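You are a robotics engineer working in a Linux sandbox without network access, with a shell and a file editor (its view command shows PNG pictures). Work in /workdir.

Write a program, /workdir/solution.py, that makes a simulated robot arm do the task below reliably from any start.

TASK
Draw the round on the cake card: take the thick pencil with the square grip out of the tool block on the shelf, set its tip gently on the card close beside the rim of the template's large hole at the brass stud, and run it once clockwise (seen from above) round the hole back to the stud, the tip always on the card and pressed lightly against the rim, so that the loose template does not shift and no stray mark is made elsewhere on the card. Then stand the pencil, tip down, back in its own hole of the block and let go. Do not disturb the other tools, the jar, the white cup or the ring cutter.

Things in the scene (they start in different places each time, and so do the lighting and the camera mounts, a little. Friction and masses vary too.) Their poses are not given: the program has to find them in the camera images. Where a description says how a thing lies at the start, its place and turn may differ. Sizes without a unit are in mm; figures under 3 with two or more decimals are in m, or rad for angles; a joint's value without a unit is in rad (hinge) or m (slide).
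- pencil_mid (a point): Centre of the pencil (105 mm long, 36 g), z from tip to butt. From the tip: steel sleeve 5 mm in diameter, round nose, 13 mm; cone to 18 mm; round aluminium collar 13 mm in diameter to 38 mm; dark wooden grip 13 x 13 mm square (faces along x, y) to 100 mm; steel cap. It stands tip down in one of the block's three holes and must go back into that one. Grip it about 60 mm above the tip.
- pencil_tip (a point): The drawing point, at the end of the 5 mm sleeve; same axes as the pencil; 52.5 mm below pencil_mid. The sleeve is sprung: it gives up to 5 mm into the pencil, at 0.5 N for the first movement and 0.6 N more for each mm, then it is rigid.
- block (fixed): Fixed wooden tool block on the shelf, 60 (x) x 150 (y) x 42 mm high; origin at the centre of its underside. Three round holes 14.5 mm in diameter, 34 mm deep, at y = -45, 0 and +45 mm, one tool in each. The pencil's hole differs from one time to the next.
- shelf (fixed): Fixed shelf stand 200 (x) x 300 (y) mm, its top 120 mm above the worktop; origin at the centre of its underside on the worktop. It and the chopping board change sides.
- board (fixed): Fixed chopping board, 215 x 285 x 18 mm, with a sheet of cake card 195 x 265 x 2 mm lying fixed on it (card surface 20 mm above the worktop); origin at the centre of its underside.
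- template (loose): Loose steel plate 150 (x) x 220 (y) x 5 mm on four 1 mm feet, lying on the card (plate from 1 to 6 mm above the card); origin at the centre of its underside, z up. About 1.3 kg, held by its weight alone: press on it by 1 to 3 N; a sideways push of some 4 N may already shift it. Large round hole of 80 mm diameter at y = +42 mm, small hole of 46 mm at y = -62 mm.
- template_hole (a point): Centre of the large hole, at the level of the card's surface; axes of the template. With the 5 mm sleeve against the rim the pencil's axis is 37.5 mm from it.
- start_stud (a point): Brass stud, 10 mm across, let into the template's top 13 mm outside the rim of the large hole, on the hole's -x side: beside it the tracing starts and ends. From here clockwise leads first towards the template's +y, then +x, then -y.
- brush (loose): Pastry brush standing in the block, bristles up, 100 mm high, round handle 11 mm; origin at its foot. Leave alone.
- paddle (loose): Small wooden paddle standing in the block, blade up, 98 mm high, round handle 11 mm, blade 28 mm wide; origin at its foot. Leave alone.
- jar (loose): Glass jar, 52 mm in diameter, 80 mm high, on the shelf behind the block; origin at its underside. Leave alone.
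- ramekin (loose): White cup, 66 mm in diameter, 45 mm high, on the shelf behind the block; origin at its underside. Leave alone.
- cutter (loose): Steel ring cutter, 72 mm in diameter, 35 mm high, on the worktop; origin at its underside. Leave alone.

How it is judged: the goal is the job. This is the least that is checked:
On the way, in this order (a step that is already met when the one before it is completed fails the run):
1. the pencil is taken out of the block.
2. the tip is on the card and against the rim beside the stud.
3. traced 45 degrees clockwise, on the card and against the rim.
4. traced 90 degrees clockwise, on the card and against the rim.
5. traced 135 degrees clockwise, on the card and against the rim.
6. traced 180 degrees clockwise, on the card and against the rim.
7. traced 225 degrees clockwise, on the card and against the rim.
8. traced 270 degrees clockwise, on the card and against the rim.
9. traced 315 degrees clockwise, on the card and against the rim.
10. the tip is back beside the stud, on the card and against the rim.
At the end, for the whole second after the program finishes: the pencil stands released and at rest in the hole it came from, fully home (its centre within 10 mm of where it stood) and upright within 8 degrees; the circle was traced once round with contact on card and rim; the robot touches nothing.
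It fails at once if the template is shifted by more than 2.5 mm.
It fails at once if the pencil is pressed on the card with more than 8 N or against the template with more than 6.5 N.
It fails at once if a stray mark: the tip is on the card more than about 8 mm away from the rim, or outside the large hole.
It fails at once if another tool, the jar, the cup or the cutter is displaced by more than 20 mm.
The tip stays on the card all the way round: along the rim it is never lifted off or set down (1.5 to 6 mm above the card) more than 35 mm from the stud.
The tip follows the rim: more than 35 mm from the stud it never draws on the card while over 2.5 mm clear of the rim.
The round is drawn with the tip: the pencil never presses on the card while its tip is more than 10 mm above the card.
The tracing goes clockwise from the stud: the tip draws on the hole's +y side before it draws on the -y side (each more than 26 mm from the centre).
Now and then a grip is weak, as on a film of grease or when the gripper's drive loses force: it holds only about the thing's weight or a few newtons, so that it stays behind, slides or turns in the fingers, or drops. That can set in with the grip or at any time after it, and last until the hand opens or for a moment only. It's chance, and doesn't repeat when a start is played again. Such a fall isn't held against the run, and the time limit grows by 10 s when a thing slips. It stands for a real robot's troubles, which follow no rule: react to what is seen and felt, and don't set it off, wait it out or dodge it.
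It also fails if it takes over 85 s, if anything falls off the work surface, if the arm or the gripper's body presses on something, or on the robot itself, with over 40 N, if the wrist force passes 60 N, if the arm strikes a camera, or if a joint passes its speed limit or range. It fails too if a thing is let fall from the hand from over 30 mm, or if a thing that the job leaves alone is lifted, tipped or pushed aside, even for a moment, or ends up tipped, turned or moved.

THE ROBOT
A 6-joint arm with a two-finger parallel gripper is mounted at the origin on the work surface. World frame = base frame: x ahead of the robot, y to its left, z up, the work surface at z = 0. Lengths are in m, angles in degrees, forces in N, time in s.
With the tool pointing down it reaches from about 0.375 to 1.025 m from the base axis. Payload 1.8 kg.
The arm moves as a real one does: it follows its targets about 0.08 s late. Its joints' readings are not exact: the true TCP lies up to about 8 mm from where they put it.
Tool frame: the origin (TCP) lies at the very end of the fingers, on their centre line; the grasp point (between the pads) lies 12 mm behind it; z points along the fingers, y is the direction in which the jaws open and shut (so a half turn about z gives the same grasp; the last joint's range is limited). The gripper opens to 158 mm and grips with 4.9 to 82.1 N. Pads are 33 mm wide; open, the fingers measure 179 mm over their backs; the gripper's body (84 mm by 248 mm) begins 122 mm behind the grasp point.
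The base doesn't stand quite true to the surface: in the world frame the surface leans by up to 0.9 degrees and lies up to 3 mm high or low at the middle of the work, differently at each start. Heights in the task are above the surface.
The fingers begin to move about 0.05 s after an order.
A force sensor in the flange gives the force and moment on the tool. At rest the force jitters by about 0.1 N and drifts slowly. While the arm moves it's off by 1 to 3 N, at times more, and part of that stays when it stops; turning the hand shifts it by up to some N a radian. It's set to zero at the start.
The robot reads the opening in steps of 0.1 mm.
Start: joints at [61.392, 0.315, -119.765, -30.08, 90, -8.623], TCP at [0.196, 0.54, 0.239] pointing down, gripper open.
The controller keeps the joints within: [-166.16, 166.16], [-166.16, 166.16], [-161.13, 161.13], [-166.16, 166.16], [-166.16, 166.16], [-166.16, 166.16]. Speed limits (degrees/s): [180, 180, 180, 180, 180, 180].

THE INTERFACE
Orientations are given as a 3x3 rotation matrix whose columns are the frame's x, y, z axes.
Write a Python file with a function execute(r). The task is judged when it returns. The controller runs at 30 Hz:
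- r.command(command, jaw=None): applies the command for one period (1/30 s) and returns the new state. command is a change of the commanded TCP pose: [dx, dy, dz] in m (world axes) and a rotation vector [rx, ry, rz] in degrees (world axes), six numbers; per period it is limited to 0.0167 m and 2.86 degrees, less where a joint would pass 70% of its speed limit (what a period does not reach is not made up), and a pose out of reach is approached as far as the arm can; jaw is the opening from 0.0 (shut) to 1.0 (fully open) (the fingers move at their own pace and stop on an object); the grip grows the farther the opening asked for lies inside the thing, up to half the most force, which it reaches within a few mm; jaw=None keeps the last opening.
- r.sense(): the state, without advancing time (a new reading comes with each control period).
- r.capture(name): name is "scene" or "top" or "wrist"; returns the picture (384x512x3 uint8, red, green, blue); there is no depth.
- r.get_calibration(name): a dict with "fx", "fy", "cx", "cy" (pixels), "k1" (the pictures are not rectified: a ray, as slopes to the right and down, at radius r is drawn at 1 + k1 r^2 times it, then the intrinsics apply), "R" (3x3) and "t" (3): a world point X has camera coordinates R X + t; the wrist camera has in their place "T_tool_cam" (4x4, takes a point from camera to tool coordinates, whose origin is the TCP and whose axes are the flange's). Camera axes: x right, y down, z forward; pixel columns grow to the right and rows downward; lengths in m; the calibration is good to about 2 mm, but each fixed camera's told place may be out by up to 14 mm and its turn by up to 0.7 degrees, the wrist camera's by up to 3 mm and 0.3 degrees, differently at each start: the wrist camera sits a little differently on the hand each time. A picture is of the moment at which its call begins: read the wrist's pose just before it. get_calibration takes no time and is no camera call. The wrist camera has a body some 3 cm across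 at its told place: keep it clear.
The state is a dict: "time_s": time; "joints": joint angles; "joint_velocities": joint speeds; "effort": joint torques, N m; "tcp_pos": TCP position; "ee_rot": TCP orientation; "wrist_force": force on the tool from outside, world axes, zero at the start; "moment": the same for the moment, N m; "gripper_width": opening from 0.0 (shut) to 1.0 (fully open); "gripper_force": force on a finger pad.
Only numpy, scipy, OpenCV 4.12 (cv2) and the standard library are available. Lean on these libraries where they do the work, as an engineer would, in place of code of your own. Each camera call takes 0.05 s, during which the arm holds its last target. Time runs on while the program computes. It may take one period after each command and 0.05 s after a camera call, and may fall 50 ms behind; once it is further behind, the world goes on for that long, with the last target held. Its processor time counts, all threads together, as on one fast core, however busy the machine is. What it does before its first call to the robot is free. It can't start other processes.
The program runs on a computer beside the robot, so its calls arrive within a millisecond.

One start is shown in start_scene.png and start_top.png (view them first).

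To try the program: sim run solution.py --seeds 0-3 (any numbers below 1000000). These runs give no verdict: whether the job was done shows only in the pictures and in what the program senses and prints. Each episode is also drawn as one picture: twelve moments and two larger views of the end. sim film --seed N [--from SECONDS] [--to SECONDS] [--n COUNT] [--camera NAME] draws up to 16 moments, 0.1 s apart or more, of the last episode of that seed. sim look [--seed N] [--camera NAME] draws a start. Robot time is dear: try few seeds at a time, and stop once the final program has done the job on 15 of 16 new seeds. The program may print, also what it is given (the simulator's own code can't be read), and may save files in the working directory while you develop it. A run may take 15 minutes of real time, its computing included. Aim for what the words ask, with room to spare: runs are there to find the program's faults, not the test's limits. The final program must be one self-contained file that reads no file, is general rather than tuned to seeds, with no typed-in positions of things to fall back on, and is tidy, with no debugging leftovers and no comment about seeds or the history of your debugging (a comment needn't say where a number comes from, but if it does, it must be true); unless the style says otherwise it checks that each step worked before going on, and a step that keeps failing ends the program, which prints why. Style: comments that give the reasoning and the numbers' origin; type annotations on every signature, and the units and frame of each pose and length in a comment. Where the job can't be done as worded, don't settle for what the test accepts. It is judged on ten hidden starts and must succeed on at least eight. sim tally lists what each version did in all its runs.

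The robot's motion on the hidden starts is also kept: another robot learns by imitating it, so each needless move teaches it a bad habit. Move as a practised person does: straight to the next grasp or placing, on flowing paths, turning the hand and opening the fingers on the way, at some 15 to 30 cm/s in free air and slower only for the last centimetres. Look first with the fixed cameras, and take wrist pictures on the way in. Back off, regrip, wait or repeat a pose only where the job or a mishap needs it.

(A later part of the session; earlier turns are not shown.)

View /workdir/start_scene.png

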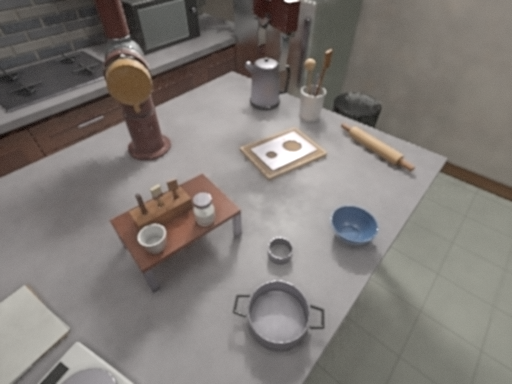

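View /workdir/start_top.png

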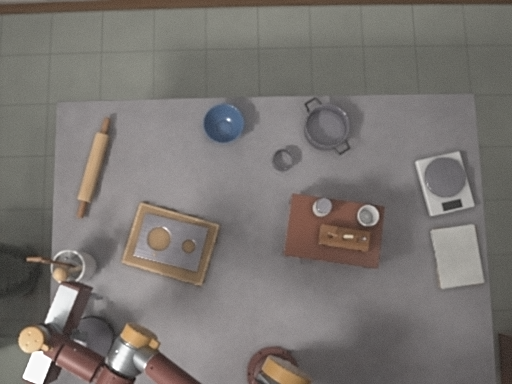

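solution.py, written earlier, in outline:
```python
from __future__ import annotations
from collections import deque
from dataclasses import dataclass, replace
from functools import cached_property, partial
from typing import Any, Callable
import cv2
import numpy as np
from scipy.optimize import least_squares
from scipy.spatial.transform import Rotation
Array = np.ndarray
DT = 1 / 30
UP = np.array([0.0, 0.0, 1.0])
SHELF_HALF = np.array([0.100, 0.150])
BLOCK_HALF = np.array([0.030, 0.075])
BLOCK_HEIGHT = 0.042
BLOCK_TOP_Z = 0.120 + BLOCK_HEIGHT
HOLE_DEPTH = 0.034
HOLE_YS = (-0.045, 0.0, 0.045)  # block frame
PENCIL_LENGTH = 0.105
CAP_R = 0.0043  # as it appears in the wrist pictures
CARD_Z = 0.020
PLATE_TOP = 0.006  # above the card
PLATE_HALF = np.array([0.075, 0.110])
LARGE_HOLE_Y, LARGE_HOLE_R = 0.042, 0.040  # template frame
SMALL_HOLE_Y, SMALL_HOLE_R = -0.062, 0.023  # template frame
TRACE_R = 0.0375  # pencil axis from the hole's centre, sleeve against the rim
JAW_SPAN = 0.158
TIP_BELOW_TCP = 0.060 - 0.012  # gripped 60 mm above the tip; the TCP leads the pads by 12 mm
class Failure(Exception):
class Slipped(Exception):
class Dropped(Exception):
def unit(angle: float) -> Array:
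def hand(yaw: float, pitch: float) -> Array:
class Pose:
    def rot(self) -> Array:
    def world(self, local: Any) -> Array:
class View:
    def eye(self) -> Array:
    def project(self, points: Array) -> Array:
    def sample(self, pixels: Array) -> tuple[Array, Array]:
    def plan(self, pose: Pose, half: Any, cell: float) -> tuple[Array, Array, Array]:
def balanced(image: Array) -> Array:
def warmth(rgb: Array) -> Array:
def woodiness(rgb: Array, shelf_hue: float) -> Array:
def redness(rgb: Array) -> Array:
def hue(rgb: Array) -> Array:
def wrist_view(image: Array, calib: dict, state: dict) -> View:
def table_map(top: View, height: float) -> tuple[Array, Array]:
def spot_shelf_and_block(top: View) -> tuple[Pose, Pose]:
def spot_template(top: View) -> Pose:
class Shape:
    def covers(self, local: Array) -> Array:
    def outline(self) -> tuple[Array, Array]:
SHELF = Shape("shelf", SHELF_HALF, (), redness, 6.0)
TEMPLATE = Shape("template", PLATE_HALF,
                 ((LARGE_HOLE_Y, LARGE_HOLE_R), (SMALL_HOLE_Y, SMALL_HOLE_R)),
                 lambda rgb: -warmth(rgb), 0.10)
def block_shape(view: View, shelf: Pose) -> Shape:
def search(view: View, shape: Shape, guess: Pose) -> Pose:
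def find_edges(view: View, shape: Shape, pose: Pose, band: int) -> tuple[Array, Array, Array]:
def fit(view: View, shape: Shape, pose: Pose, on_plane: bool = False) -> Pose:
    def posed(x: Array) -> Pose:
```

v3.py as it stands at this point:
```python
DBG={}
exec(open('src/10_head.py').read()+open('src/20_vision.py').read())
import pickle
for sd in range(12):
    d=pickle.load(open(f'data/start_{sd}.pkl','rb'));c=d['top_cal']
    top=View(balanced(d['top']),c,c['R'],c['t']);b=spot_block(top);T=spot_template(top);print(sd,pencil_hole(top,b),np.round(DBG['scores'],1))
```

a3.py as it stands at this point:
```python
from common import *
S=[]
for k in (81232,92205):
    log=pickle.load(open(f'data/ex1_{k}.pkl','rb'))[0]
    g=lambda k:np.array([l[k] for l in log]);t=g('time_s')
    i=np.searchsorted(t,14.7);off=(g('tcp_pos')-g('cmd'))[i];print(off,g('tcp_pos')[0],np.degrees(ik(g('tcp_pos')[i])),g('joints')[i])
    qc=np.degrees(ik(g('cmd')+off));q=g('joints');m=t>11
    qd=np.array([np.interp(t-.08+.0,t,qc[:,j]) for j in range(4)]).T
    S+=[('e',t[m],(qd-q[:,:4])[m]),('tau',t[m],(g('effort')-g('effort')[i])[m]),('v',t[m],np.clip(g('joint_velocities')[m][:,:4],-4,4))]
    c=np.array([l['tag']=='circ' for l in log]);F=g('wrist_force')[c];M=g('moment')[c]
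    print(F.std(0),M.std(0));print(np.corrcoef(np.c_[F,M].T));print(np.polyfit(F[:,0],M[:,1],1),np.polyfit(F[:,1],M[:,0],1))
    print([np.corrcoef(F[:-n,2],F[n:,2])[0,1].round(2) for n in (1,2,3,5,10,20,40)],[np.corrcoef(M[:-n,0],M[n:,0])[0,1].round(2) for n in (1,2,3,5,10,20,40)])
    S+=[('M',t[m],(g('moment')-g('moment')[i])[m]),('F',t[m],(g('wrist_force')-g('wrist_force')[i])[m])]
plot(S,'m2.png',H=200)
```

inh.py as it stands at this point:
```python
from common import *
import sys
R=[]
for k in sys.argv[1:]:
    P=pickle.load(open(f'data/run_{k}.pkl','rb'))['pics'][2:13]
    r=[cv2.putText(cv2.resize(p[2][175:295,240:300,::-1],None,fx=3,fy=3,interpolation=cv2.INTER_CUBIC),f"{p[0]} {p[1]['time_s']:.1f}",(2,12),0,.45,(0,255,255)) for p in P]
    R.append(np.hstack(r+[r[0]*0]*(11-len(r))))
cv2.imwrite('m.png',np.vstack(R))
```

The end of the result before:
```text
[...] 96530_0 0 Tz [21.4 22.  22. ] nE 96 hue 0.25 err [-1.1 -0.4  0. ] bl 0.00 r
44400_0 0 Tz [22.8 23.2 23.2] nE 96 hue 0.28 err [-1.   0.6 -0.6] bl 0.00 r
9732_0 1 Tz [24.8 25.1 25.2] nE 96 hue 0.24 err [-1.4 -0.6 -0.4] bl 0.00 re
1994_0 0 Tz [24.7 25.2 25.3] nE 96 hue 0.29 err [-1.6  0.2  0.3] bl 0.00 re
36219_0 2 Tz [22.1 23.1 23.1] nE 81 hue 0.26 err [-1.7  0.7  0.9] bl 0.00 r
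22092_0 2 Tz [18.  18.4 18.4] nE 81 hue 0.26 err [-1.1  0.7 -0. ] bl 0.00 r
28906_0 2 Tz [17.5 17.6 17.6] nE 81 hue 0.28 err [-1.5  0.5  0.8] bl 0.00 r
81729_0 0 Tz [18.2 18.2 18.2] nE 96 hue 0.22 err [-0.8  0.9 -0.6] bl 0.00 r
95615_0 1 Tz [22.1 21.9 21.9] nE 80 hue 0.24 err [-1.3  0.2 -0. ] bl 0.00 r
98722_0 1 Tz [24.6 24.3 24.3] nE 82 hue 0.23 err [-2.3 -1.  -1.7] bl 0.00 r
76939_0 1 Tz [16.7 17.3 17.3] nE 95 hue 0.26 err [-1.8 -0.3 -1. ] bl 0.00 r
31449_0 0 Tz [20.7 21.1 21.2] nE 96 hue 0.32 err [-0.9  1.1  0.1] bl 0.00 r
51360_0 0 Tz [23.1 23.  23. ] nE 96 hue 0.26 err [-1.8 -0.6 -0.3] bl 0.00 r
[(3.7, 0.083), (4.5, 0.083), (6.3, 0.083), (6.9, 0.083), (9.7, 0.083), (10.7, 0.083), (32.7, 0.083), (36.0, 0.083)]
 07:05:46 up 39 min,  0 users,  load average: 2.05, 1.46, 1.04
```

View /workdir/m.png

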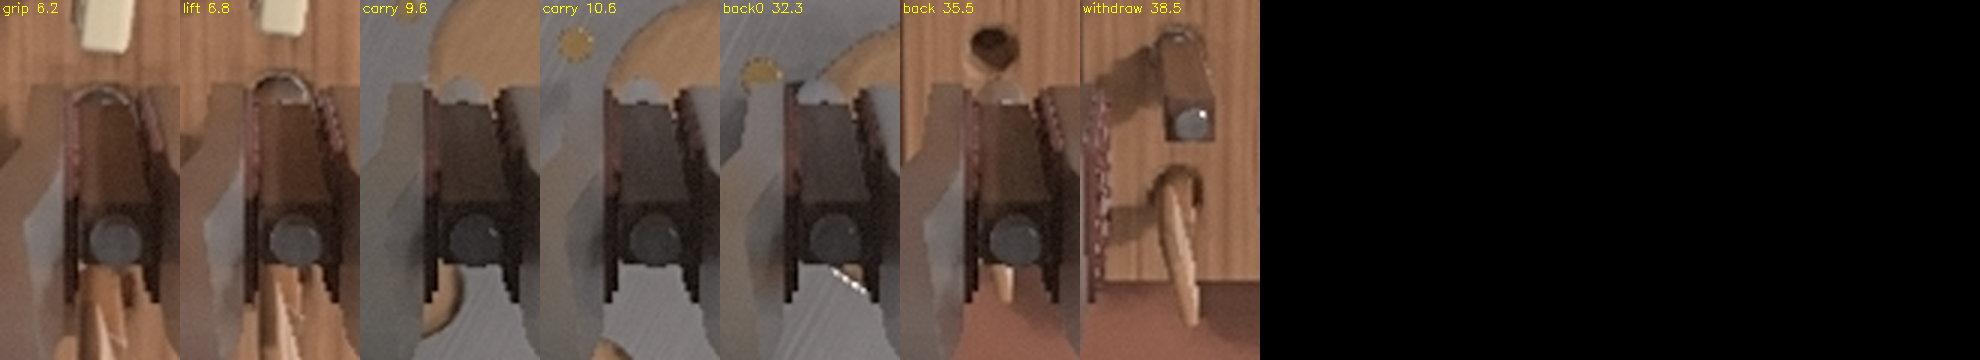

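```bash
cd /workdir; grep -n "DBG\|LOG\|PICS\|seed" solution.py; awk 'length>100' solution.py; python3 -c "import solution"; sed -n 312,560p solution.py; sim run solution.py --seeds 1000-1007
```

```text
def fit(view: View, shape: Shape, pose: Pose, on_plane: bool = False) -> Pose:
    """Refine a pose to the shape's edges; `on_plane` keeps its height and lean as they are."""
    # The last parameter is how many pixels the colour bleeds over every edge. Only on a shape
    # with holes can that be told from its distance.
    params = np.array([*pose.pos, pose.yaw, *pose.lean, 0.0])
    free = [0, 1, 3] if on_plane else list(range(7 if shape.holes else 6))

    def posed(x: Array) -> Pose:
        return Pose(x[:3].copy(), x[3], (x[4], x[5]))

    def misfit(values: Array, points: Array, edges: Array, across: Array) -> Array:
        """Edge errors in pixels, with weak pulls to the first guess and to the level."""
        x = params.copy()
        x[free] = values
        errors = ((view.project(posed(x).world(points)) - edges) * across).sum(1) + x[6]
        return np.r_[errors, (x[:2] - pose.pos[:2]) / 0.02, x[4:6] / 0.015]

    for band in (9, 5, 3):
        result = least_squares(misfit, params[free], loss="soft_l1", f_scale=0.4, x_scale="jac",
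                               ftol=1e-3, max_nfev=25,
                               args=find_edges(view, shape, posed(params), band))
        params[free] = result.x
    if np.median(np.abs(result.fun)) > 0.8:
        raise Failure(f"the {shape.name} does not match the wrist picture")
    return posed(params)


def stand_on(shelf: Pose, block: Pose) -> Pose:
    """The block's pose with its height and lean taken from the shelf, a better yardstick."""
    normal = shelf.rot[:, 2]
    # The shelf's colour fades out short of its edges, so it looks lower than it is: by 2.4 mm
    # on average, as found by touching the card with the pencil.
    pos = block.pos + UP * (BLOCK_HEIGHT + 0.0024 - normal @ (block.pos - shelf.pos))
    return Pose(pos, block.yaw, (-normal @ unit(block.yaw + np.pi / 2), normal @ unit(block.yaw)))


def pencil_hole(view: View, block: Pose) -> int:
    """Index of the hole that holds the pencil: the brush and the paddle are yellower."""
    scores = []
    for y in HOLE_YS:
        top = replace(block, pos=block.world([0, y, PENCIL_LENGTH - HOLE_DEPTH - 0.005]))
        colours = cv2.blur(view.plan(top, (0.008, 0.008), 0.001)[0], (7, 7))
        scores.append((colours[..., 1] - colours[..., 2]).min())
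    return int(np.argmin(scores))


def find_cap(view: View, plane: Pose, reach: float) -> tuple[Array, float]:
    """Best place for the pencil's cap (world, m) within `reach` of a plane's centre; its score.

    The cap is a disc brighter than the dark wood round it, though in the hand's shadow both are
    dim. So only the direction of the edges counts: the score is the share that points inwards.
    """
    cell, border = 0.00025, 20
    colours, _, local = view.plan(plane, (reach + border * cell,) * 2, cell)
    shade = cv2.GaussianBlur(np.log(colours.sum(-1) + 30), (0, 0), 1.2)
    slope = np.dstack(np.gradient(shade))
    slope /= np.linalg.norm(slope, axis=-1, keepdims=True) + 0.04  # flat noise counts little
    spokes = np.dstack(np.mgrid[-border:border + 1, -border:border + 1]) * cell
    radius = np.linalg.norm(spokes, axis=-1, keepdims=True) + 1e-9
    # The side far from the camera borders on the background, which may be bright: leave it out.
    towards = ((view.eye - plane.pos) @ plane.rot)[[1, 0]]
    near = (spokes / radius) @ towards > -0.6 * np.linalg.norm(towards)
    ring = np.exp(-((radius - CAP_R) / 0.0003) ** 2) * near[..., None]
    match = cv2.matchTemplate(np.float32(slope), np.float32(-spokes / radius * ring / ring.sum()),
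                              cv2.TM_CCORR)
    _, score, _, (col, row) = cv2.minMaxLoc(match)
    return plane.world(local[row + border, col + border]), score


# ------------------------------------------------------------------------------------ motion

START_TCP = np.array([0.196, 0.540, 0.239])  # the controller's first target, as told; world, m
# Link lengths (m), fitted to the joint angles and TCP poses that the robot reports.
SHOULDER_Z, UPPER_ARM, FOREARM, WRIST_TO_TCP = 0.304, 0.4517, 0.423, 0.3053
WRIST_LINK = 0.200  # from joint 4 out to the hand's axis
WRIST_SIDE = 0.0862  # from the arm's plane to the hand's axis
SENSOR_TO_TIP = 0.32  # ratio of moment to force, measured against the rim
# Servo gains and dry friction per joint, fitted to the reported efforts in slow moves.
# Joint 5 stays still while the hand points down, so its friction is left out.
JOINT_FRICTION = np.array([8.85, 14.0, 6.36, 2.81, 0.0, 0.72])  # N m
SERVO_KI = np.degrees([105.0, 250.0, 108.0, 42.0, 28.0, 28.0])  # N m / (rad s)
SERVO_KP = SERVO_KI / 4  # N m / rad
FREE_SPEED = 0.28  # m/s
TURN_SPEED = 1.0  # rad/s


def jacobian(state: dict) -> Array:
    """TCP velocity and turn rate (world) per joint rate."""
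    joints, tcp, fingers = np.radians(state["joints"]), state["tcp_pos"], state["ee_rot"][:, 2]
    out, side = unit(joints[0]), unit(joints[0] + np.pi / 2)
    upper, fore, link = (np.sin(slope) * out + np.cos(slope) * UP
                         for slope in np.cumsum(joints[1:4] * [1, -1, 1]))
    shoulder = SHOULDER_Z * UP
    elbow = shoulder + UPPER_ARM * upper
    axes = np.array([UP, side, -side, side, link, fingers])
    pivots = np.array([shoulder, shoulder, elbow, elbow + FOREARM * fore,
                       tcp - WRIST_TO_TCP * fingers, tcp])
    return np.vstack([np.cross(axes, tcp - pivots).T, axes.T])


def highest_yaw(pos: Array) -> float:
    """Largest heading of the jaws that keeps joint 6 within 160 degrees at a place (world, m)."""
    base = np.arctan2(pos[1], pos[0]) - np.arcsin(WRIST_SIDE / np.hypot(pos[0], pos[1]))
    return base + np.radians(70)  # with the hand down, joint 6 = joint 1 - yaw - 90 degrees


def gravity_torque(joints: Array) -> Array:
    """Effort (N m) that holds the arm up with the hand down, fitted to reported efforts."""
    elbow = 6.09 + 21.44 * np.sin(joints[1] - joints[2])
    return np.array([0.0, 0.8 - elbow - 49.7 * np.sin(joints[1]), elbow, -5.18, 0.0, 0.0])


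class FrictionLead:
    """Offsets to the joint targets that cancel the joints' sticking when they turn back.

    A reversing joint stands still until its PI servo has built up twice the friction torque,
    which puts the TCP 2 to 3 mm off its path: enough to shove the template or bind the pencil
    in the block. Feeding the friction through the inverse of the PI law supplies it at once.
    """
    SWING = np.radians(0.008)  # joint travel over which friction builds up: under 0.1 mm
    SHARE = 0.95  # overcompensation would chatter

    def __init__(self) -> None:
        self.level = np.zeros(6)  # share of each joint's friction now taken up, -1..1
        self.owed = np.zeros(6)  # torque that the servo's integrator has yet to take over, N m
        self.offset = np.zeros(6)  # rad
        self.recent: deque[Array] = deque([np.zeros(6)] * 12, maxlen=12)

    def sliding(self, joint: int) -> bool:
        """Whether a joint has been turning one way for long enough to bear its full friction."""
        travel = np.array(self.recent)[:, joint] * self.level[joint]
        return bool(travel.min() > 0 and travel.sum() > 5 * self.SWING)

    def update(self, travel: Array, torque: Array, elapsed: float) -> Array:
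        """Offsets (rad) for a period's joint travel (rad); `torque` is effort less gravity."""
        # On a resting joint the integrator drifts, so there the level is read, not predicted.
        resting = np.abs(self.recent)[-6:].sum(0) < 0.1 * self.SWING
        self.recent.append(travel)
        self.level[resting] = np.clip(torque / np.maximum(JOINT_FRICTION, 0.1), -1, 1)[resting]
        level = np.clip(self.level + np.clip(travel / self.SWING, -0.7, 0.7), -1, 1)
        self.owed += self.SHARE * JOINT_FRICTION * (level - self.level)
        self.owed -= SERVO_KI * self.offset * min(elapsed, 0.25)
        self.level, self.offset = level, self.owed / (SERVO_KP + SERVO_KI * DT)
        return self.offset


class Arm:
    """Smooth motion. Poses are (x, y, z, yaw, pitch) of the TCP in the world, m and rad.

    A lead point runs along straight legs; the hand follows its 0.6 s weighted average, which
    rounds the corners and eases every change of speed.
    """
    WEIGHTS = np.hanning(20)[1:-1] / np.hanning(20).sum()

    def __init__(self, robot: Any) -> None:
        self.robot = robot
        self.state = self.seen_from = robot.sense()
        self.calib = robot.get_calibration("wrist")
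        jaw_axis = self.state["ee_rot"][:, 1]
        self.pose = np.r_[START_TCP, np.arctan2(jaw_axis[1], jaw_axis[0]), 0.0]
        self.trail = deque([self.pose] * len(self.WEIGHTS), maxlen=len(self.WEIGHTS))
        self.opening = JAW_SPAN  # m
        self.friction = FrictionLead()
        self.sent = self.pose[:3], hand(*self.pose[3:])
        self.sent_at = self.state["time_s"]
        self.loads: deque[Array] = deque([np.zeros(3)], maxlen=60)
        self.zero = np.zeros(3)
        self.lifts: deque[float] = deque([0.0], maxlen=60)
        self.lift_zero = 0.0

    @property
    def lead(self) -> Array:
        return self.trail[-1]

    @property
    def tcp(self) -> Array:
        """TCP position as read, world, m."""
        return self.state["tcp_pos"]

    @property
    def width(self) -> float:
        """Opening of the jaws as read, m."""
        return self.state["gripper_width"] * JAW_SPAN

    def load(self, periods: int = 1) -> Array:
        """Force on the pencil's tip since the last tare (world, N), averaged over some periods."""
        return np.mean(list(self.loads)[-periods:], axis=0) - self.zero

    def press(self, periods: int = 2) -> float:
        """Upward force on the tip since the last tare (N); valid while joint 4 is sliding."""
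        return float(np.mean(list(self.lifts)[-periods:])) - self.lift_zero

    def tare(self, periods: int) -> None:
        """Zero the forces on the last periods; the sensor's noisy vertical takes a full second."""
        self.zero = self.zero + np.r_[self.load(periods)[:2], self.load(30)[2]]
        self.lift_zero += self.press(periods)

    def send(self, pose: Array) -> None:
        """Command a pose for one period."""
        joints = np.radians(self.state["joints"])
        jac = jacobian(self.state)
        change = pose - self.pose
        twist = np.r_[change[:3], change[3] * UP + change[4] * unit(pose[3])]
        now = self.robot.sense()["time_s"]
        lead = jac @ self.friction.update(np.linalg.solve(jac, twist),
                                          self.state["effort"] - gravity_torque(joints),
                                          now - self.sent_at)
        pos = pose[:3] + lead[:3]
        rot = Rotation.from_rotvec(lead[3:]).as_matrix() @ hand(*pose[3:])
        turn = Rotation.from_matrix(rot @ self.sent[1].T).as_rotvec(degrees=True)
        self.state = self.robot.command(np.r_[pos - self.sent[0], turn], self.opening / JAW_SPAN)
        self.pose, self.sent, self.sent_at = pose, (pos, rot), now
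        # In motion the force is noisy by 0.5 N but the moment by only 0.02 N m, which on the
        # long lever to the tip gives the sideways force to about 0.1 N.
        moment, lever = self.state["moment"], SENSOR_TO_TIP
        self.loads.append(np.array([-moment[1] / lever, moment[0] / lever,
                                    self.state["wrist_force"][2]]))
        # The sensor's vertical force has no such lever and wanders by 0.6 N. Joint 4 carries
        # that force on 0.2 m, and while it turns steadily its effort gives it to about 0.1 N.
        torque = (self.state["effort"][3] - JOINT_FRICTION[3] * self.friction.level[3]
                  - 0.022 * self.state["joint_velocities"][3]  # fitted drag, N m per degree/s
                  - (WRIST_TO_TCP + TIP_BELOW_TCP) * self.loads[-1] @ unit(joints[0]))
        self.lifts.append(torque / WRIST_LINK)

    def steer(self, pos: Array) -> None:
        """Command a position (world, m) directly: force control cannot afford the smoothing."""
        self.trail.extend([np.r_[pos, self.pose[3:]]] * len(self.trail))
        self.send(self.lead)

    def give_way(self) -> None:
        """Shift the path under way along a sideways force, so that nothing binds in the block."""
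        force = self.load(2) * [1, 1, 0]
        size = np.linalg.norm(force)
        if size > 0.6:  # more than the noise in slow motion
            step = force / size * min(0.0015 * (size - 0.6), 0.006) * DT
            self.trail.extend([pose + np.r_[step, 0.0, 0.0] for pose in self.trail])

    def advance(self, lead: Array) -> None:
        """Put the lead point at a pose and follow it for one period."""
        self.trail.append(lead)
        self.send(self.WEIGHTS @ np.array(self.trail))

    def go(self, pos: Array, speed: float, angles: Any = None,
           each: Callable[[], None] | None = None) -> None:
        """Run the lead point to `pos` (world, m) and (yaw, pitch); returns with the hand moving."""
        leg = np.r_[pos, self.lead[3:] if angles is None else angles] - self.lead
        duration = max(np.linalg.norm(leg[:3]) / speed, np.linalg.norm(leg[3:]) / TURN_SPEED)
        periods = int(np.ceil(duration / DT))
        for _ in range(periods):
seed 1000: ran (42.22 s, 0.7 s of it while the program computed)
  peaks (forces smoothed over 0.04 s; joint_speed as a share of its limit): {'wrist_N': 3.31, 'joint_speed': 0.2}
  printed:
    round drawn: per 16th of it, rim 1.5 to 2.2 N and card 1.0 to 1.8 N; rim at any moment 0.8 to 2.6 N; template moved 0.1 mm
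    done: the round is drawn and the pencil is back in its hole
seed 1001: ran (39.43 s, 0.9 s of it while the program computed)
  peaks (forces smoothed over 0.04 s; joint_speed as a share of its limit): {'wrist_N': 3.32, 'joint_speed': 0.19}
  printed:
    round drawn: per 16th of it, rim 1.6 to 2.1 N and card 1.3 to 2.3 N; rim at any moment 1.0 to 2.9 N; template moved 0.3 mm
    done: the round is drawn and the pencil is back in its hole
seed 1002: ran (42.27 s, 0.75 s of it while the program computed)
  peaks (forces smoothed over 0.04 s; joint_speed as a share of its limit): {'wrist_N': 3.55, 'joint_speed': 0.21}
  printed:
    round drawn: per 16th of it, rim 1.6 to 2.1 N and card 1.6 to 2.1 N; rim at any moment 0.8 to 2.5 N; template moved 0.3 mm
    done: the round is drawn and the pencil is back in its hole
seed 1003: ran (42.12 s, 2.65 s of it while the program computed)
  peaks (forces smoothed over 0.04 s; joint_speed as a share of its limit): {'wrist_N': 4.12, 'joint_speed': 0.24}
  printed:
    round drawn: per 16th of it, rim 1.6 to 2.3 N and card 1.4 to 2.5 N; rim at any moment 0.8 to 3.1 N; template moved 0.3 mm
    done: the round is drawn and the pencil is back in its hole
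seed 1004: ran (40.47 s, 0.53 s of it while the program computed)
  peaks (forces smoothed over 0.04 s; joint_speed as a share of its limit): {'wrist_N': 3.17, 'joint_speed': 0.24}
  printed:
    round drawn: per 16th of it, rim 1.7 to 2.1 N and card 0.7 to 1.7 N; rim at any moment 1.0 to 2.6 N; template moved 0.5 mm
    done: the round is drawn and the pencil is back in its hole
seed 1005: ran (38.82 s, 0.65 s of it while the program computed)
  peaks (forces smoothed over 0.04 s; joint_speed as a share of its limit): {'wrist_N': 3.54, 'joint_speed': 0.27}
  printed:
    round drawn: per 16th of it, rim 1.5 to 2.4 N and card 1.3 to 2.1 N; rim at any moment 0.7 to 3.0 N; template moved 0.1 mm
    done: the round is drawn and the pencil is back in its hole
seed 1006: ran (41.42 s, 1.18 s of it while the program computed)
  peaks (forces smoothed over 0.04 s; joint_speed as a share of its limit): {'wrist_N': 3.53, 'joint_speed': 0.25}
  printed:
    round drawn: per 16th of it, rim 1.5 to 2.4 N and card 1.2 to 2.0 N; rim at any moment 0.6 to 2.7 N; template moved 0.2 mm
    done: the round is drawn and the pencil is back in its hole
seed 1007: ran (40.95 s, 0.72 s of it while the program computed)
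  peaks (forces smoothed over 0.04 s; joint_speed as a share of its limit): {'wrist_N': 3.3, 'joint_speed': 0.26}
  printed:
    round drawn: per 16th of it, rim 1.7 to 2.2 N and card 1.4 to 2.2 N; rim at any moment 0.9 to 2.7 N; template moved 0.2 mm
    done: the round is drawn and the pencil is back in its hole
seed 1000 drawn, picture: /workdir/pics/film_54_1000.png
seed 1001 drawn, picture: /workdir/pics/film_54_1001.png
seed 1002 drawn, picture: /workdir/pics/film_54_1002.png
seed 1003 drawn, picture: /workdir/pics/film_54_1003.png
seed 1004 drawn, picture: /workdir/pics/film_54_1004.png
seed 1005 drawn, picture: /workdir/pics/film_54_1005.png
seed 1006 drawn, picture: /workdir/pics/film_54_1006.png
seed 1007 drawn, picture: /workdir/pics/film_54_1007.png
8 run
```

```bash
cd /workdir; sim run solution.py --seeds 1008-1015 | grep -v "drawn, pic"; python3 -c "
import cv2,numpy as np,glob
O=[]
for s in range(1000,1016):
    im=cv2.imread(glob.glob(f'pics/film_*_{s}.png')[0]);O.append(np.hstack([im[675:1065,190:530],cv2.resize(im[795:1035,720:1130],(600,390))]))
for n in (0,1):cv2.imwrite(f'e{n}.png',np.vstack([np.hstack(O[8*n+i:8*n+i+2]) for i in range(0,8,2)]))"; sim tally | tail -8
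```

View /workdir/e0.png

View /workdir/e1.png

```text
seed 1008: ran (41.68 s, 0.48 s of it while the program computed)
  peaks (forces smoothed over 0.04 s; joint_speed as a share of its limit): {'wrist_N': 3.26, 'joint_speed': 0.21}
  printed:
    round drawn: per 16th of it, rim 1.7 to 2.1 N and card 1.2 to 1.9 N; rim at any moment 0.9 to 3.0 N; template moved 0.0 mm
    done: the round is drawn and the pencil is back in its hole
seed 1009: ran (39.04 s, 0.44 s of it while the program computed)
  peaks (forces smoothed over 0.04 s; joint_speed as a share of its limit): {'wrist_N': 3.16, 'joint_speed': 0.23}
  printed:
    round drawn: per 16th of it, rim 1.6 to 2.1 N and card 1.6 to 2.5 N; rim at any moment 0.8 to 2.6 N; template moved 0.5 mm
    done: the round is drawn and the pencil is back in its hole
seed 1010: ran (41.53 s, 0.49 s of it while the program computed)
  peaks (forces smoothed over 0.04 s; joint_speed as a share of its limit): {'wrist_N': 3.52, 'joint_speed': 0.21}
  printed:
    round drawn: per 16th of it, rim 1.7 to 2.2 N and card 1.3 to 2.1 N; rim at any moment 0.9 to 2.8 N; template moved 0.2 mm
    done: the round is drawn and the pencil is back in its hole
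seed 1011: ran (42.7 s, 0.4 s of it while the program computed)
  peaks (forces smoothed over 0.04 s; joint_speed as a share of its limit): {'wrist_N': 3.36, 'joint_speed': 0.24}
  printed:
    round drawn: per 16th of it, rim 1.7 to 2.2 N and card 1.0 to 1.9 N; rim at any moment 1.0 to 2.7 N; template moved 0.2 mm
    done: the round is drawn and the pencil is back in its hole
seed 1012: ran (40.28 s, 0.36 s of it while the program computed)
  peaks (forces smoothed over 0.04 s; joint_speed as a share of its limit): {'wrist_N': 3.08, 'joint_speed': 0.23}
  printed:
    round drawn: per 16th of it, rim 1.4 to 2.2 N and card 1.4 to 2.5 N; rim at any moment 1.2 to 2.7 N; template moved 0.2 mm
    done: the round is drawn and the pencil is back in its hole
seed 1013: ran (39.65 s, 0.93 s of it while the program computed)
  peaks (forces smoothed over 0.04 s; joint_speed as a share of its limit): {'wrist_N': 3.28, 'joint_speed': 0.21}
  printed:
    round drawn: per 16th of it, rim 1.5 to 2.3 N and card 1.5 to 2.6 N; rim at any moment 0.8 to 2.8 N; template moved 0.2 mm
    done: the round is drawn and the pencil is back in its hole
seed 1014: ran (40.93 s, 0.43 s of it while the program computed)
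  peaks (forces smoothed over 0.04 s; joint_speed as a share of its limit): {'wrist_N': 3.59, 'joint_speed': 0.25}
  printed:
    round drawn: per 16th of it, rim 1.7 to 2.2 N and card 1.2 to 2.0 N; rim at any moment 0.8 to 2.7 N; template moved 0.3 mm
    done: the round is drawn and the pencil is back in its hole
seed 1015: ran (40.39 s, 0.36 s of it while the program computed)
  peaks (forces smoothed over 0.04 s; joint_speed as a share of its limit): {'wrist_N': 3.79, 'joint_speed': 0.24}
  printed:
    round drawn: per 16th of it, rim 1.7 to 2.2 N and card 1.3 to 1.9 N; rim at any moment 0.9 to 2.7 N; template moved 0.2 mm
    done: the round is drawn and the pencil is back in its hole
8 run
version 14, devi.py: 1 runs, on seeds 10; peak wrist force 3 N, highest fall 0 mm, largest shift of a thing to be left alone 4 mm
version 15, devi.py: 1 runs, on seeds 10; peak wrist force 3 N, highest fall 2 mm, largest shift of a thing to be left alone 5 mm
version 16, devi.py: 1 runs, on seeds 11; peak wrist force 4 N, highest fall 0 mm, largest shift of a thing to be left alone 4 mm
version 17, devj.py: 1 runs, on seeds 6; peak wrist force 10 N, highest fall 0 mm, largest shift of a thing to be left alone 3 mm
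version 18, devi.py: 1 runs, on seeds 6; peak wrist force 3 N, highest fall 5 mm, largest shift of a thing to be left alone 5 mm
version 19, devi.py: 1 runs, on seeds 6; peak wrist force 3 N, highest fall 2 mm, largest shift of a thing to be left alone 5 mm
version 20, dev.py: 4 runs, on seeds 206,220,231,243; peak wrist force 4 N, highest fall 0 mm, largest shift of a thing to be left alone 3 mm
version 21, solution.py as it stands: 16 runs, on seeds 1000-1015; peak wrist force 4 N, highest fall 0 mm, largest shift of a thing to be left alone 4 mm
```

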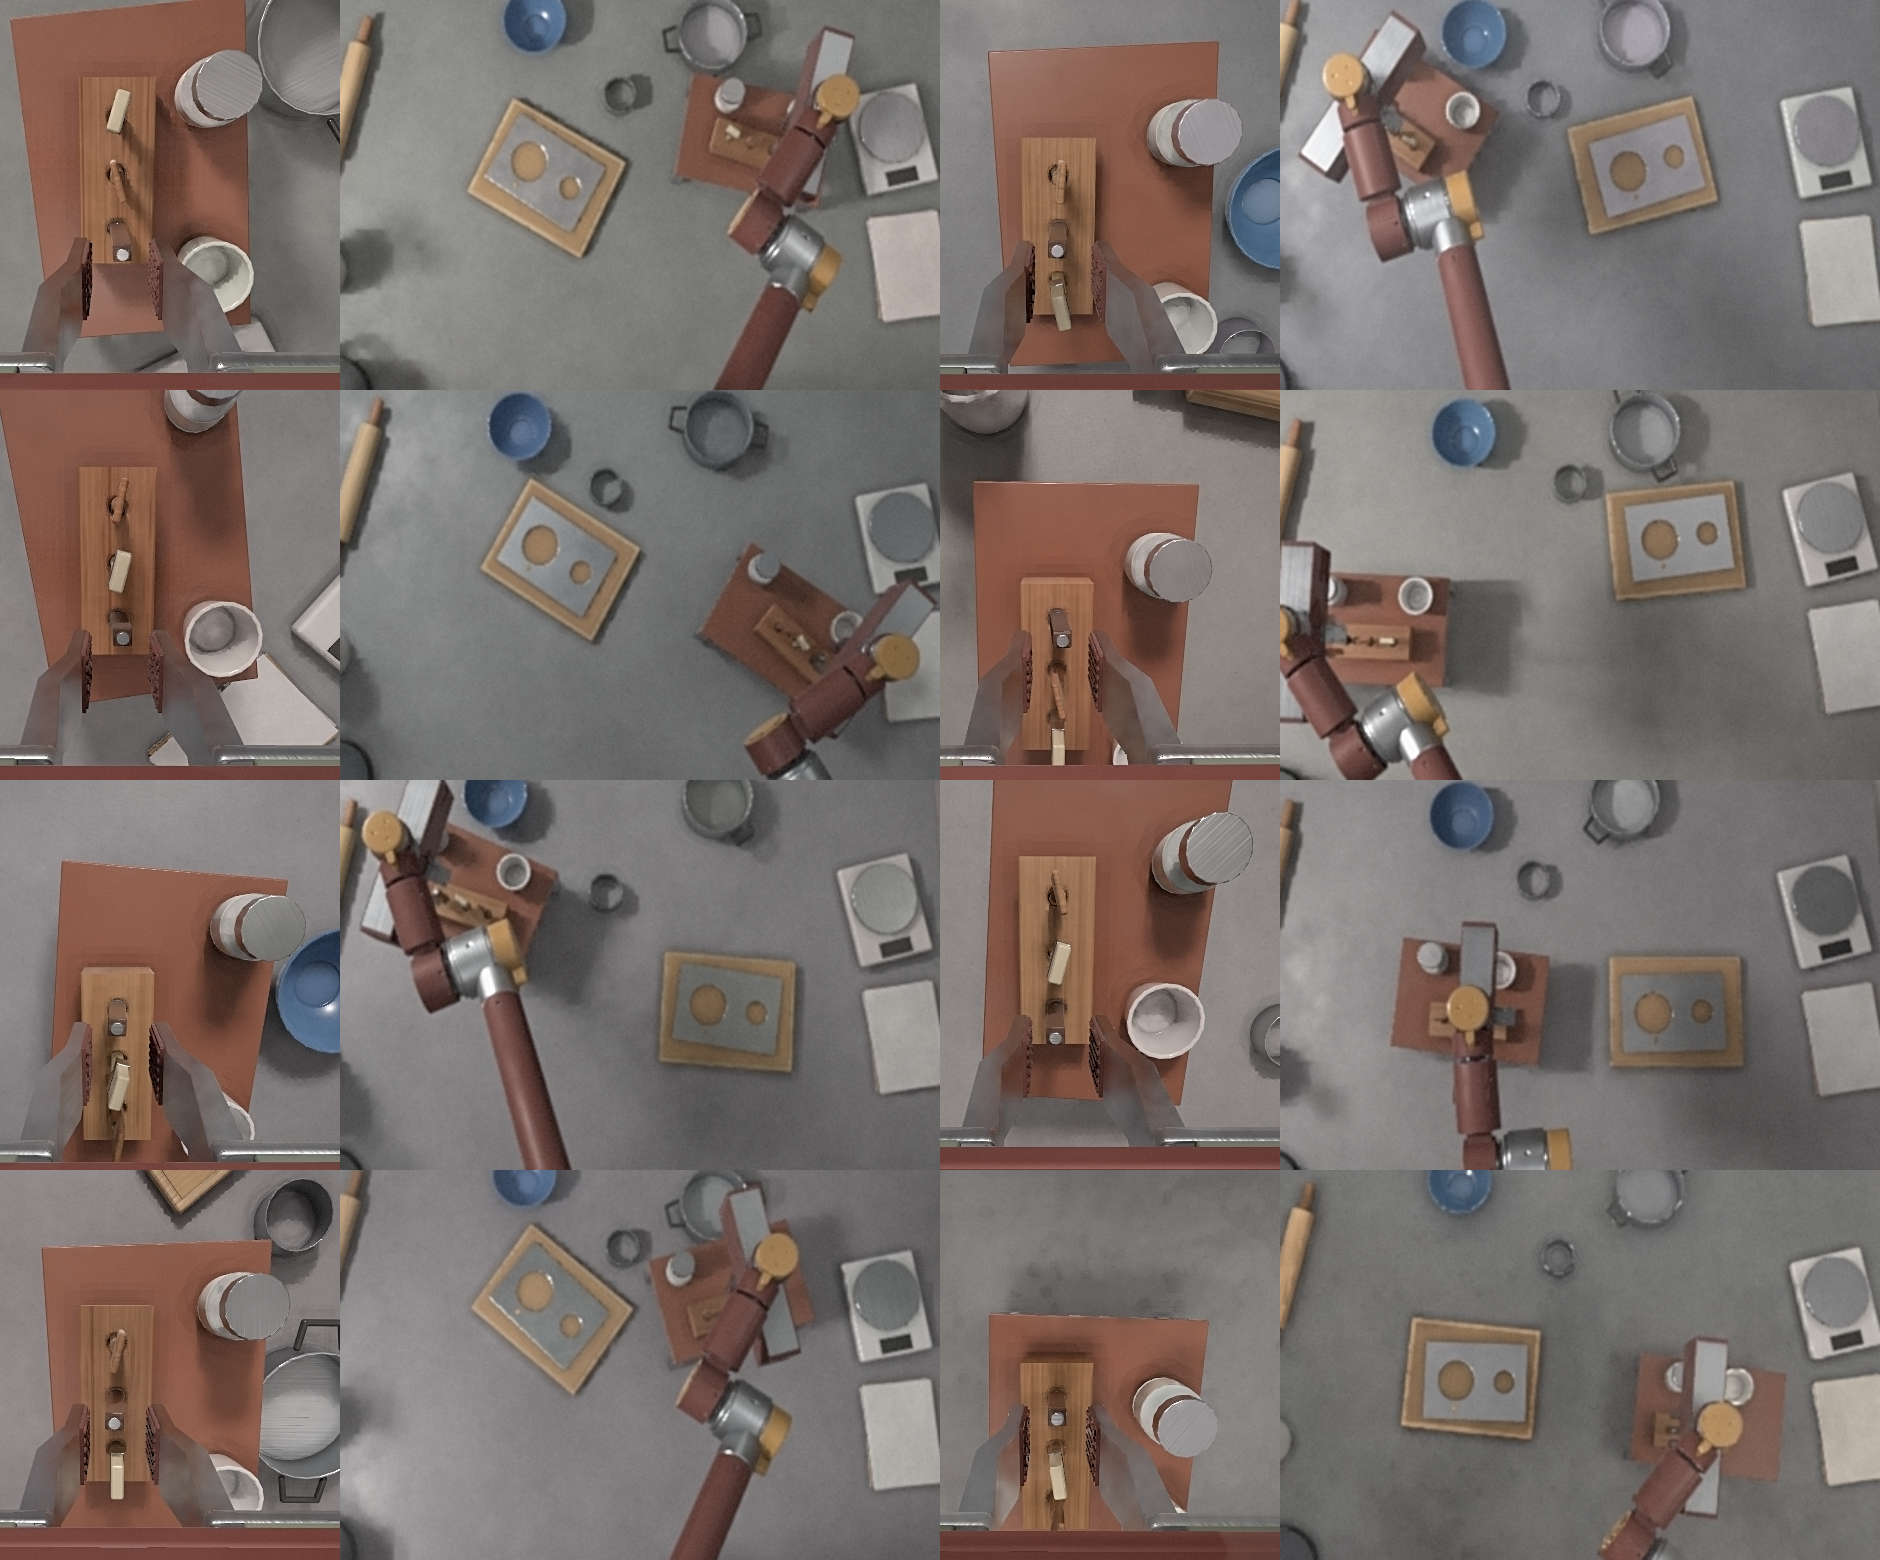

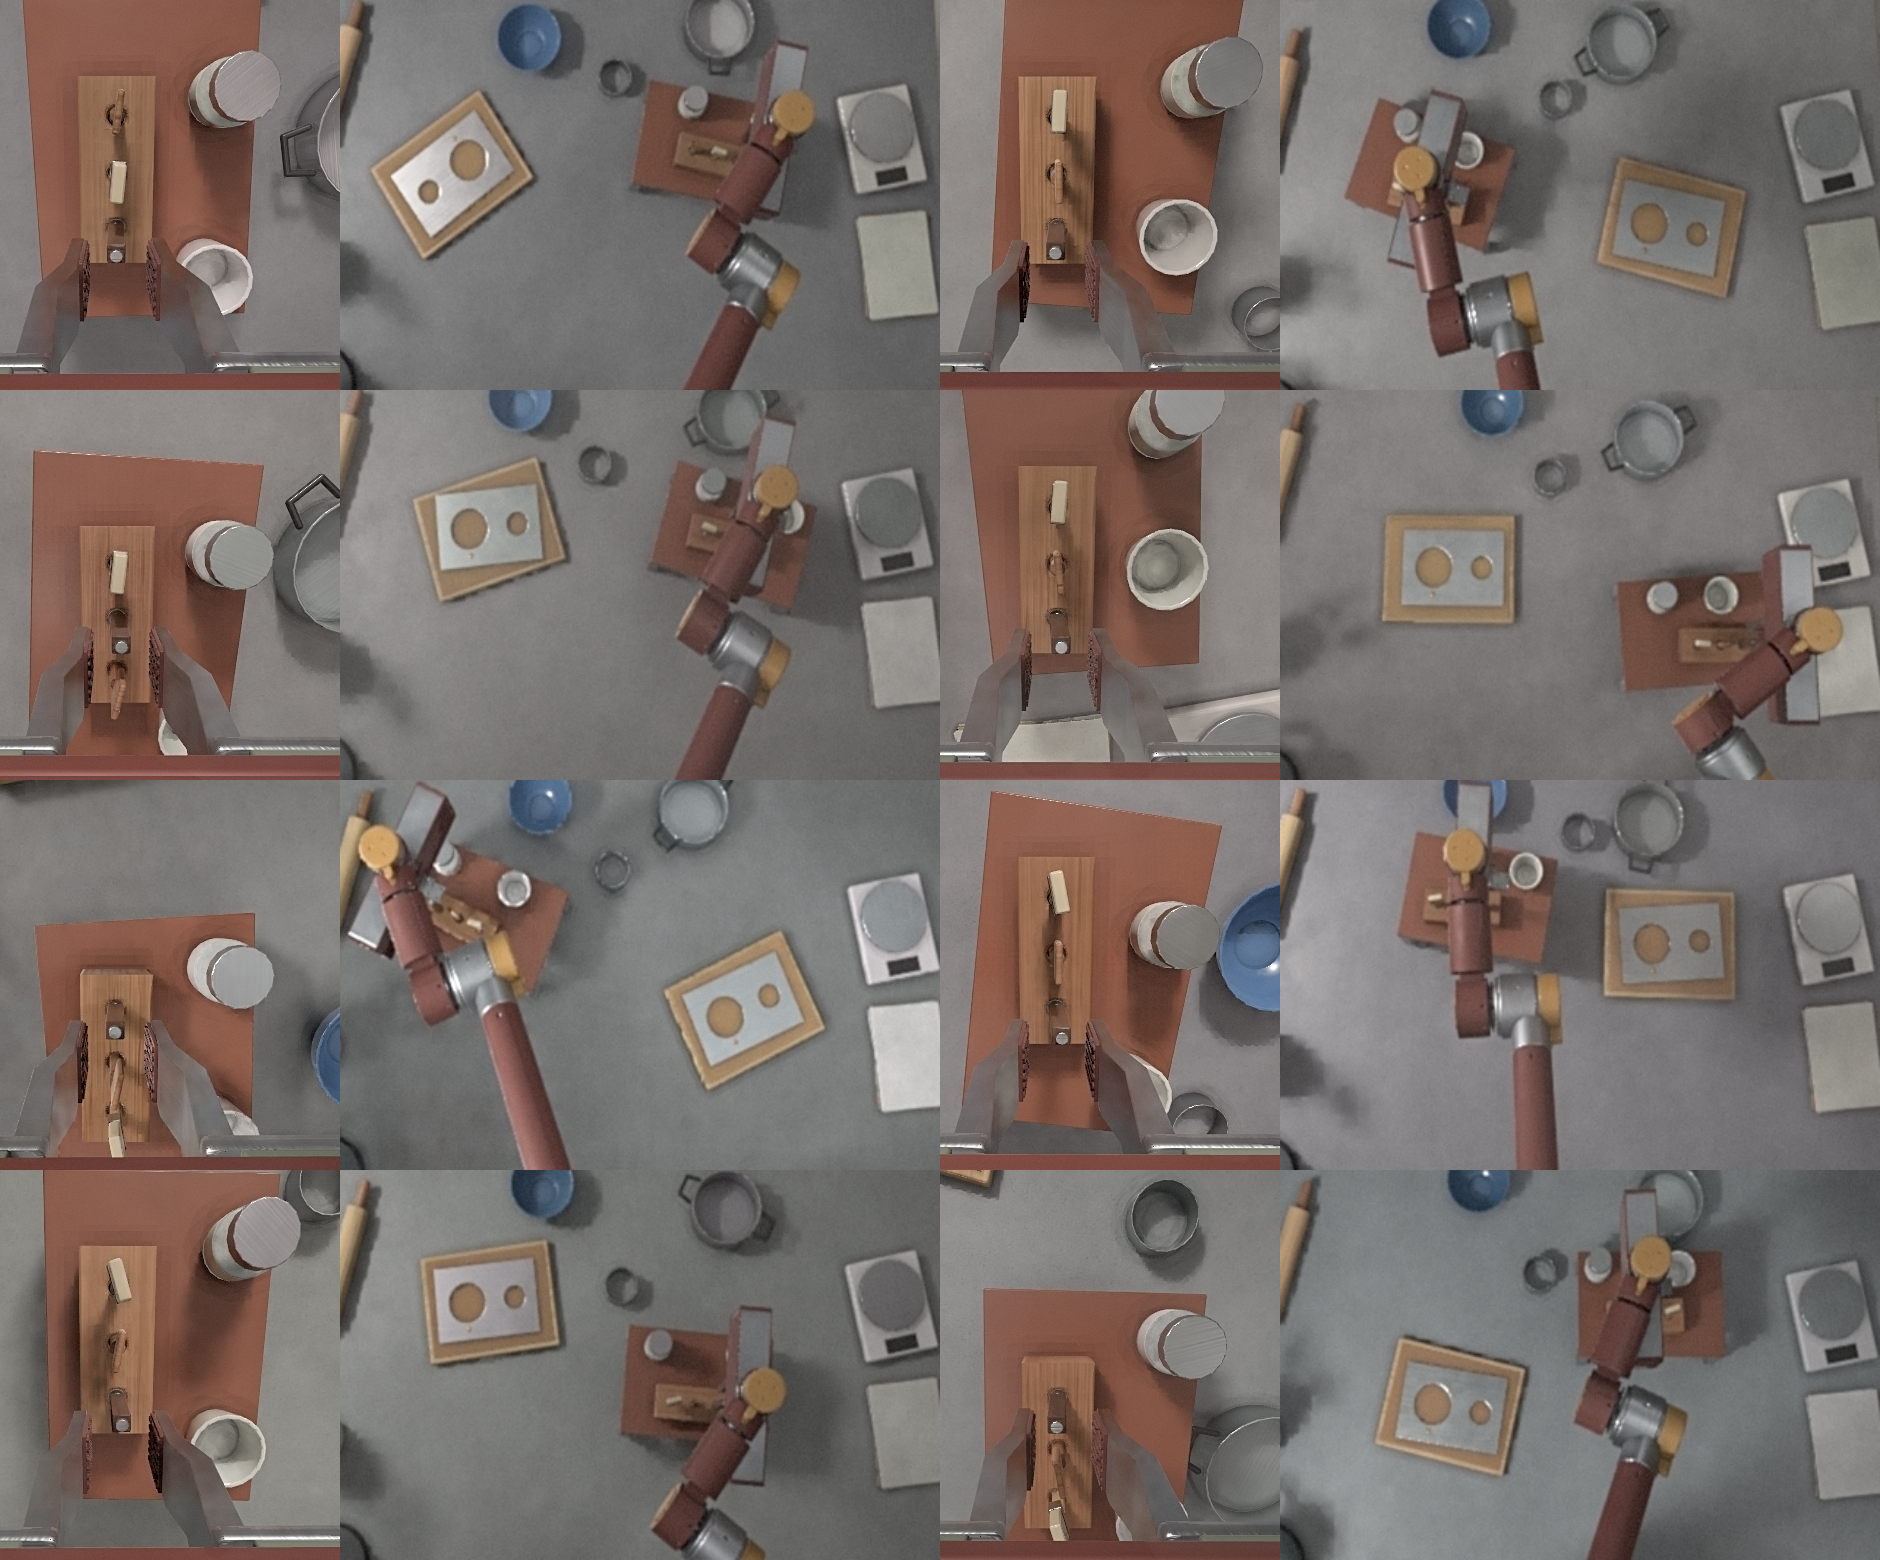

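```bash
cd /workdir; sim tally; cat > v12.py <<'E'
DBG={}
exec(open('src/10_head.py').read()+open('src/20_vision.py').read())
import pickle
R=[]
for k in (81232,92205):
    log,pics,cal,*_=pickle.load(open(f'data/ex1_{k}.pkl','rb'))
O=[]
for k in '98722_0 76939_0 31449_0 51360_0 28906_0 9732_0'.split():
    D=pickle.load(open(f'data/run_{k}.pkl','rb'));c=D['topcal'];P=D['pics'];sh,b=spot_shelf_and_block(View(balanced(D['dbg']['top']),c,c['R'],c['t']))
    V=[wrist_view(P[i][2],D['cal'],P[i][1]) for i in (0,1,-1)];S=fit(V[0],SHELF,search(V[0],SHELF,sh));B=block_shape(V[0],S);B=fit(V[0],B,search(V[0],B,stand_on(S,b)),True)
    top=replace(B,pos=B.pos+.064*UP);a,e=[np.uint8(v.plan(top,(.03,.08),.0003)[0][::-1,:,::-1].clip(0,255)) for v in V[1:]]
    O.append(np.vstack([a,e]))
cv2.imwrite('m.png',np.hstack(O))
E
python3 v12.py
```

View /workdir/m.png

```text
versions 1-9: 32 runs
version 10, devi.py: 1 runs, on seeds 8; peak wrist force 3 N, highest fall 0 mm, largest shift of a thing to be left alone 6 mm
version 11, devi.py: 1 runs, on seeds 8; peak wrist force 3 N, highest fall 0 mm, largest shift of a thing to be left alone 4 mm
version 12, devi.py: 1 runs, on seeds 8; peak wrist force 3 N, highest fall 0 mm, largest shift of a thing to be left alone 5 mm
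version 13, devi.py: 1 runs, on seeds 8; peak wrist force 6 N, highest fall 269 mm, largest shift of a thing to be left alone 383 mm
version 14, devi.py: 1 runs, on seeds 10; peak wrist force 3 N, highest fall 0 mm, largest shift of a thing to be left alone 4 mm
version 15, devi.py: 1 runs, on seeds 10; peak wrist force 3 N, highest fall 2 mm, largest shift of a thing to be left alone 5 mm
version 16, devi.py: 1 runs, on seeds 11; peak wrist force 4 N, highest fall 0 mm, largest shift of a thing to be left alone 4 mm
version 17, devj.py: 1 runs, on seeds 6; peak wrist force 10 N, highest fall 0 mm, largest shift of a thing to be left alone 3 mm
version 18, devi.py: 1 runs, on seeds 6; peak wrist force 3 N, highest fall 5 mm, largest shift of a thing to be left alone 5 mm
version 19, devi.py: 1 runs, on seeds 6; peak wrist force 3 N, highest fall 2 mm, largest shift of a thing to be left alone 5 mm
version 20, dev.py: 4 runs, on seeds 206,220,231,243; peak wrist force 4 N, highest fall 0 mm, largest shift of a thing to be left alone 3 mm
version 21, solution.py as it stands: 16 runs, on seeds 1000-1015; peak wrist force 4 N, highest fall 0 mm, largest shift of a thing to be left alone 4 mm
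```

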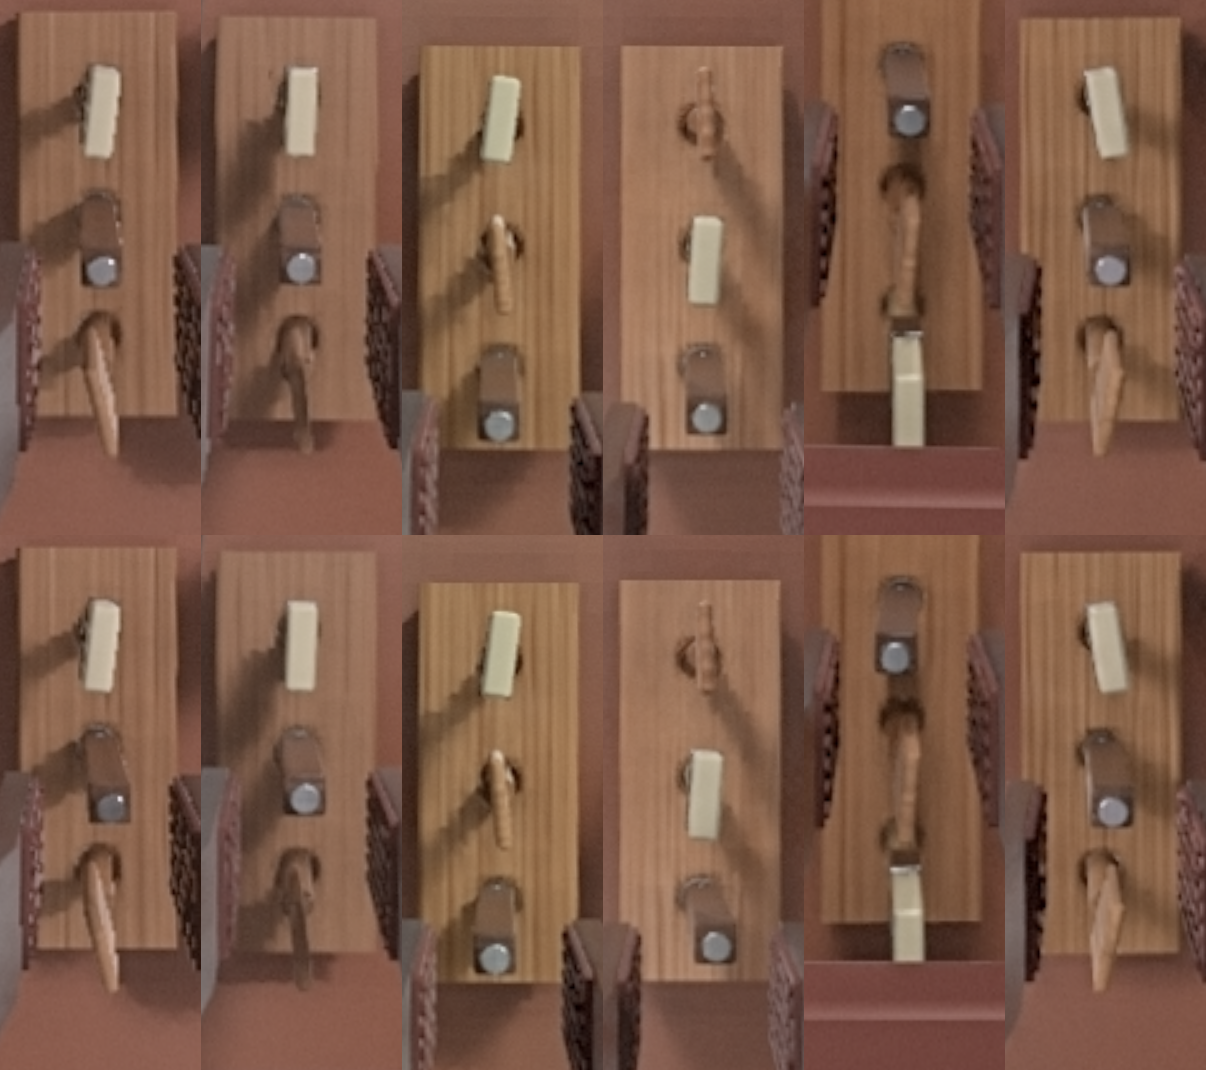

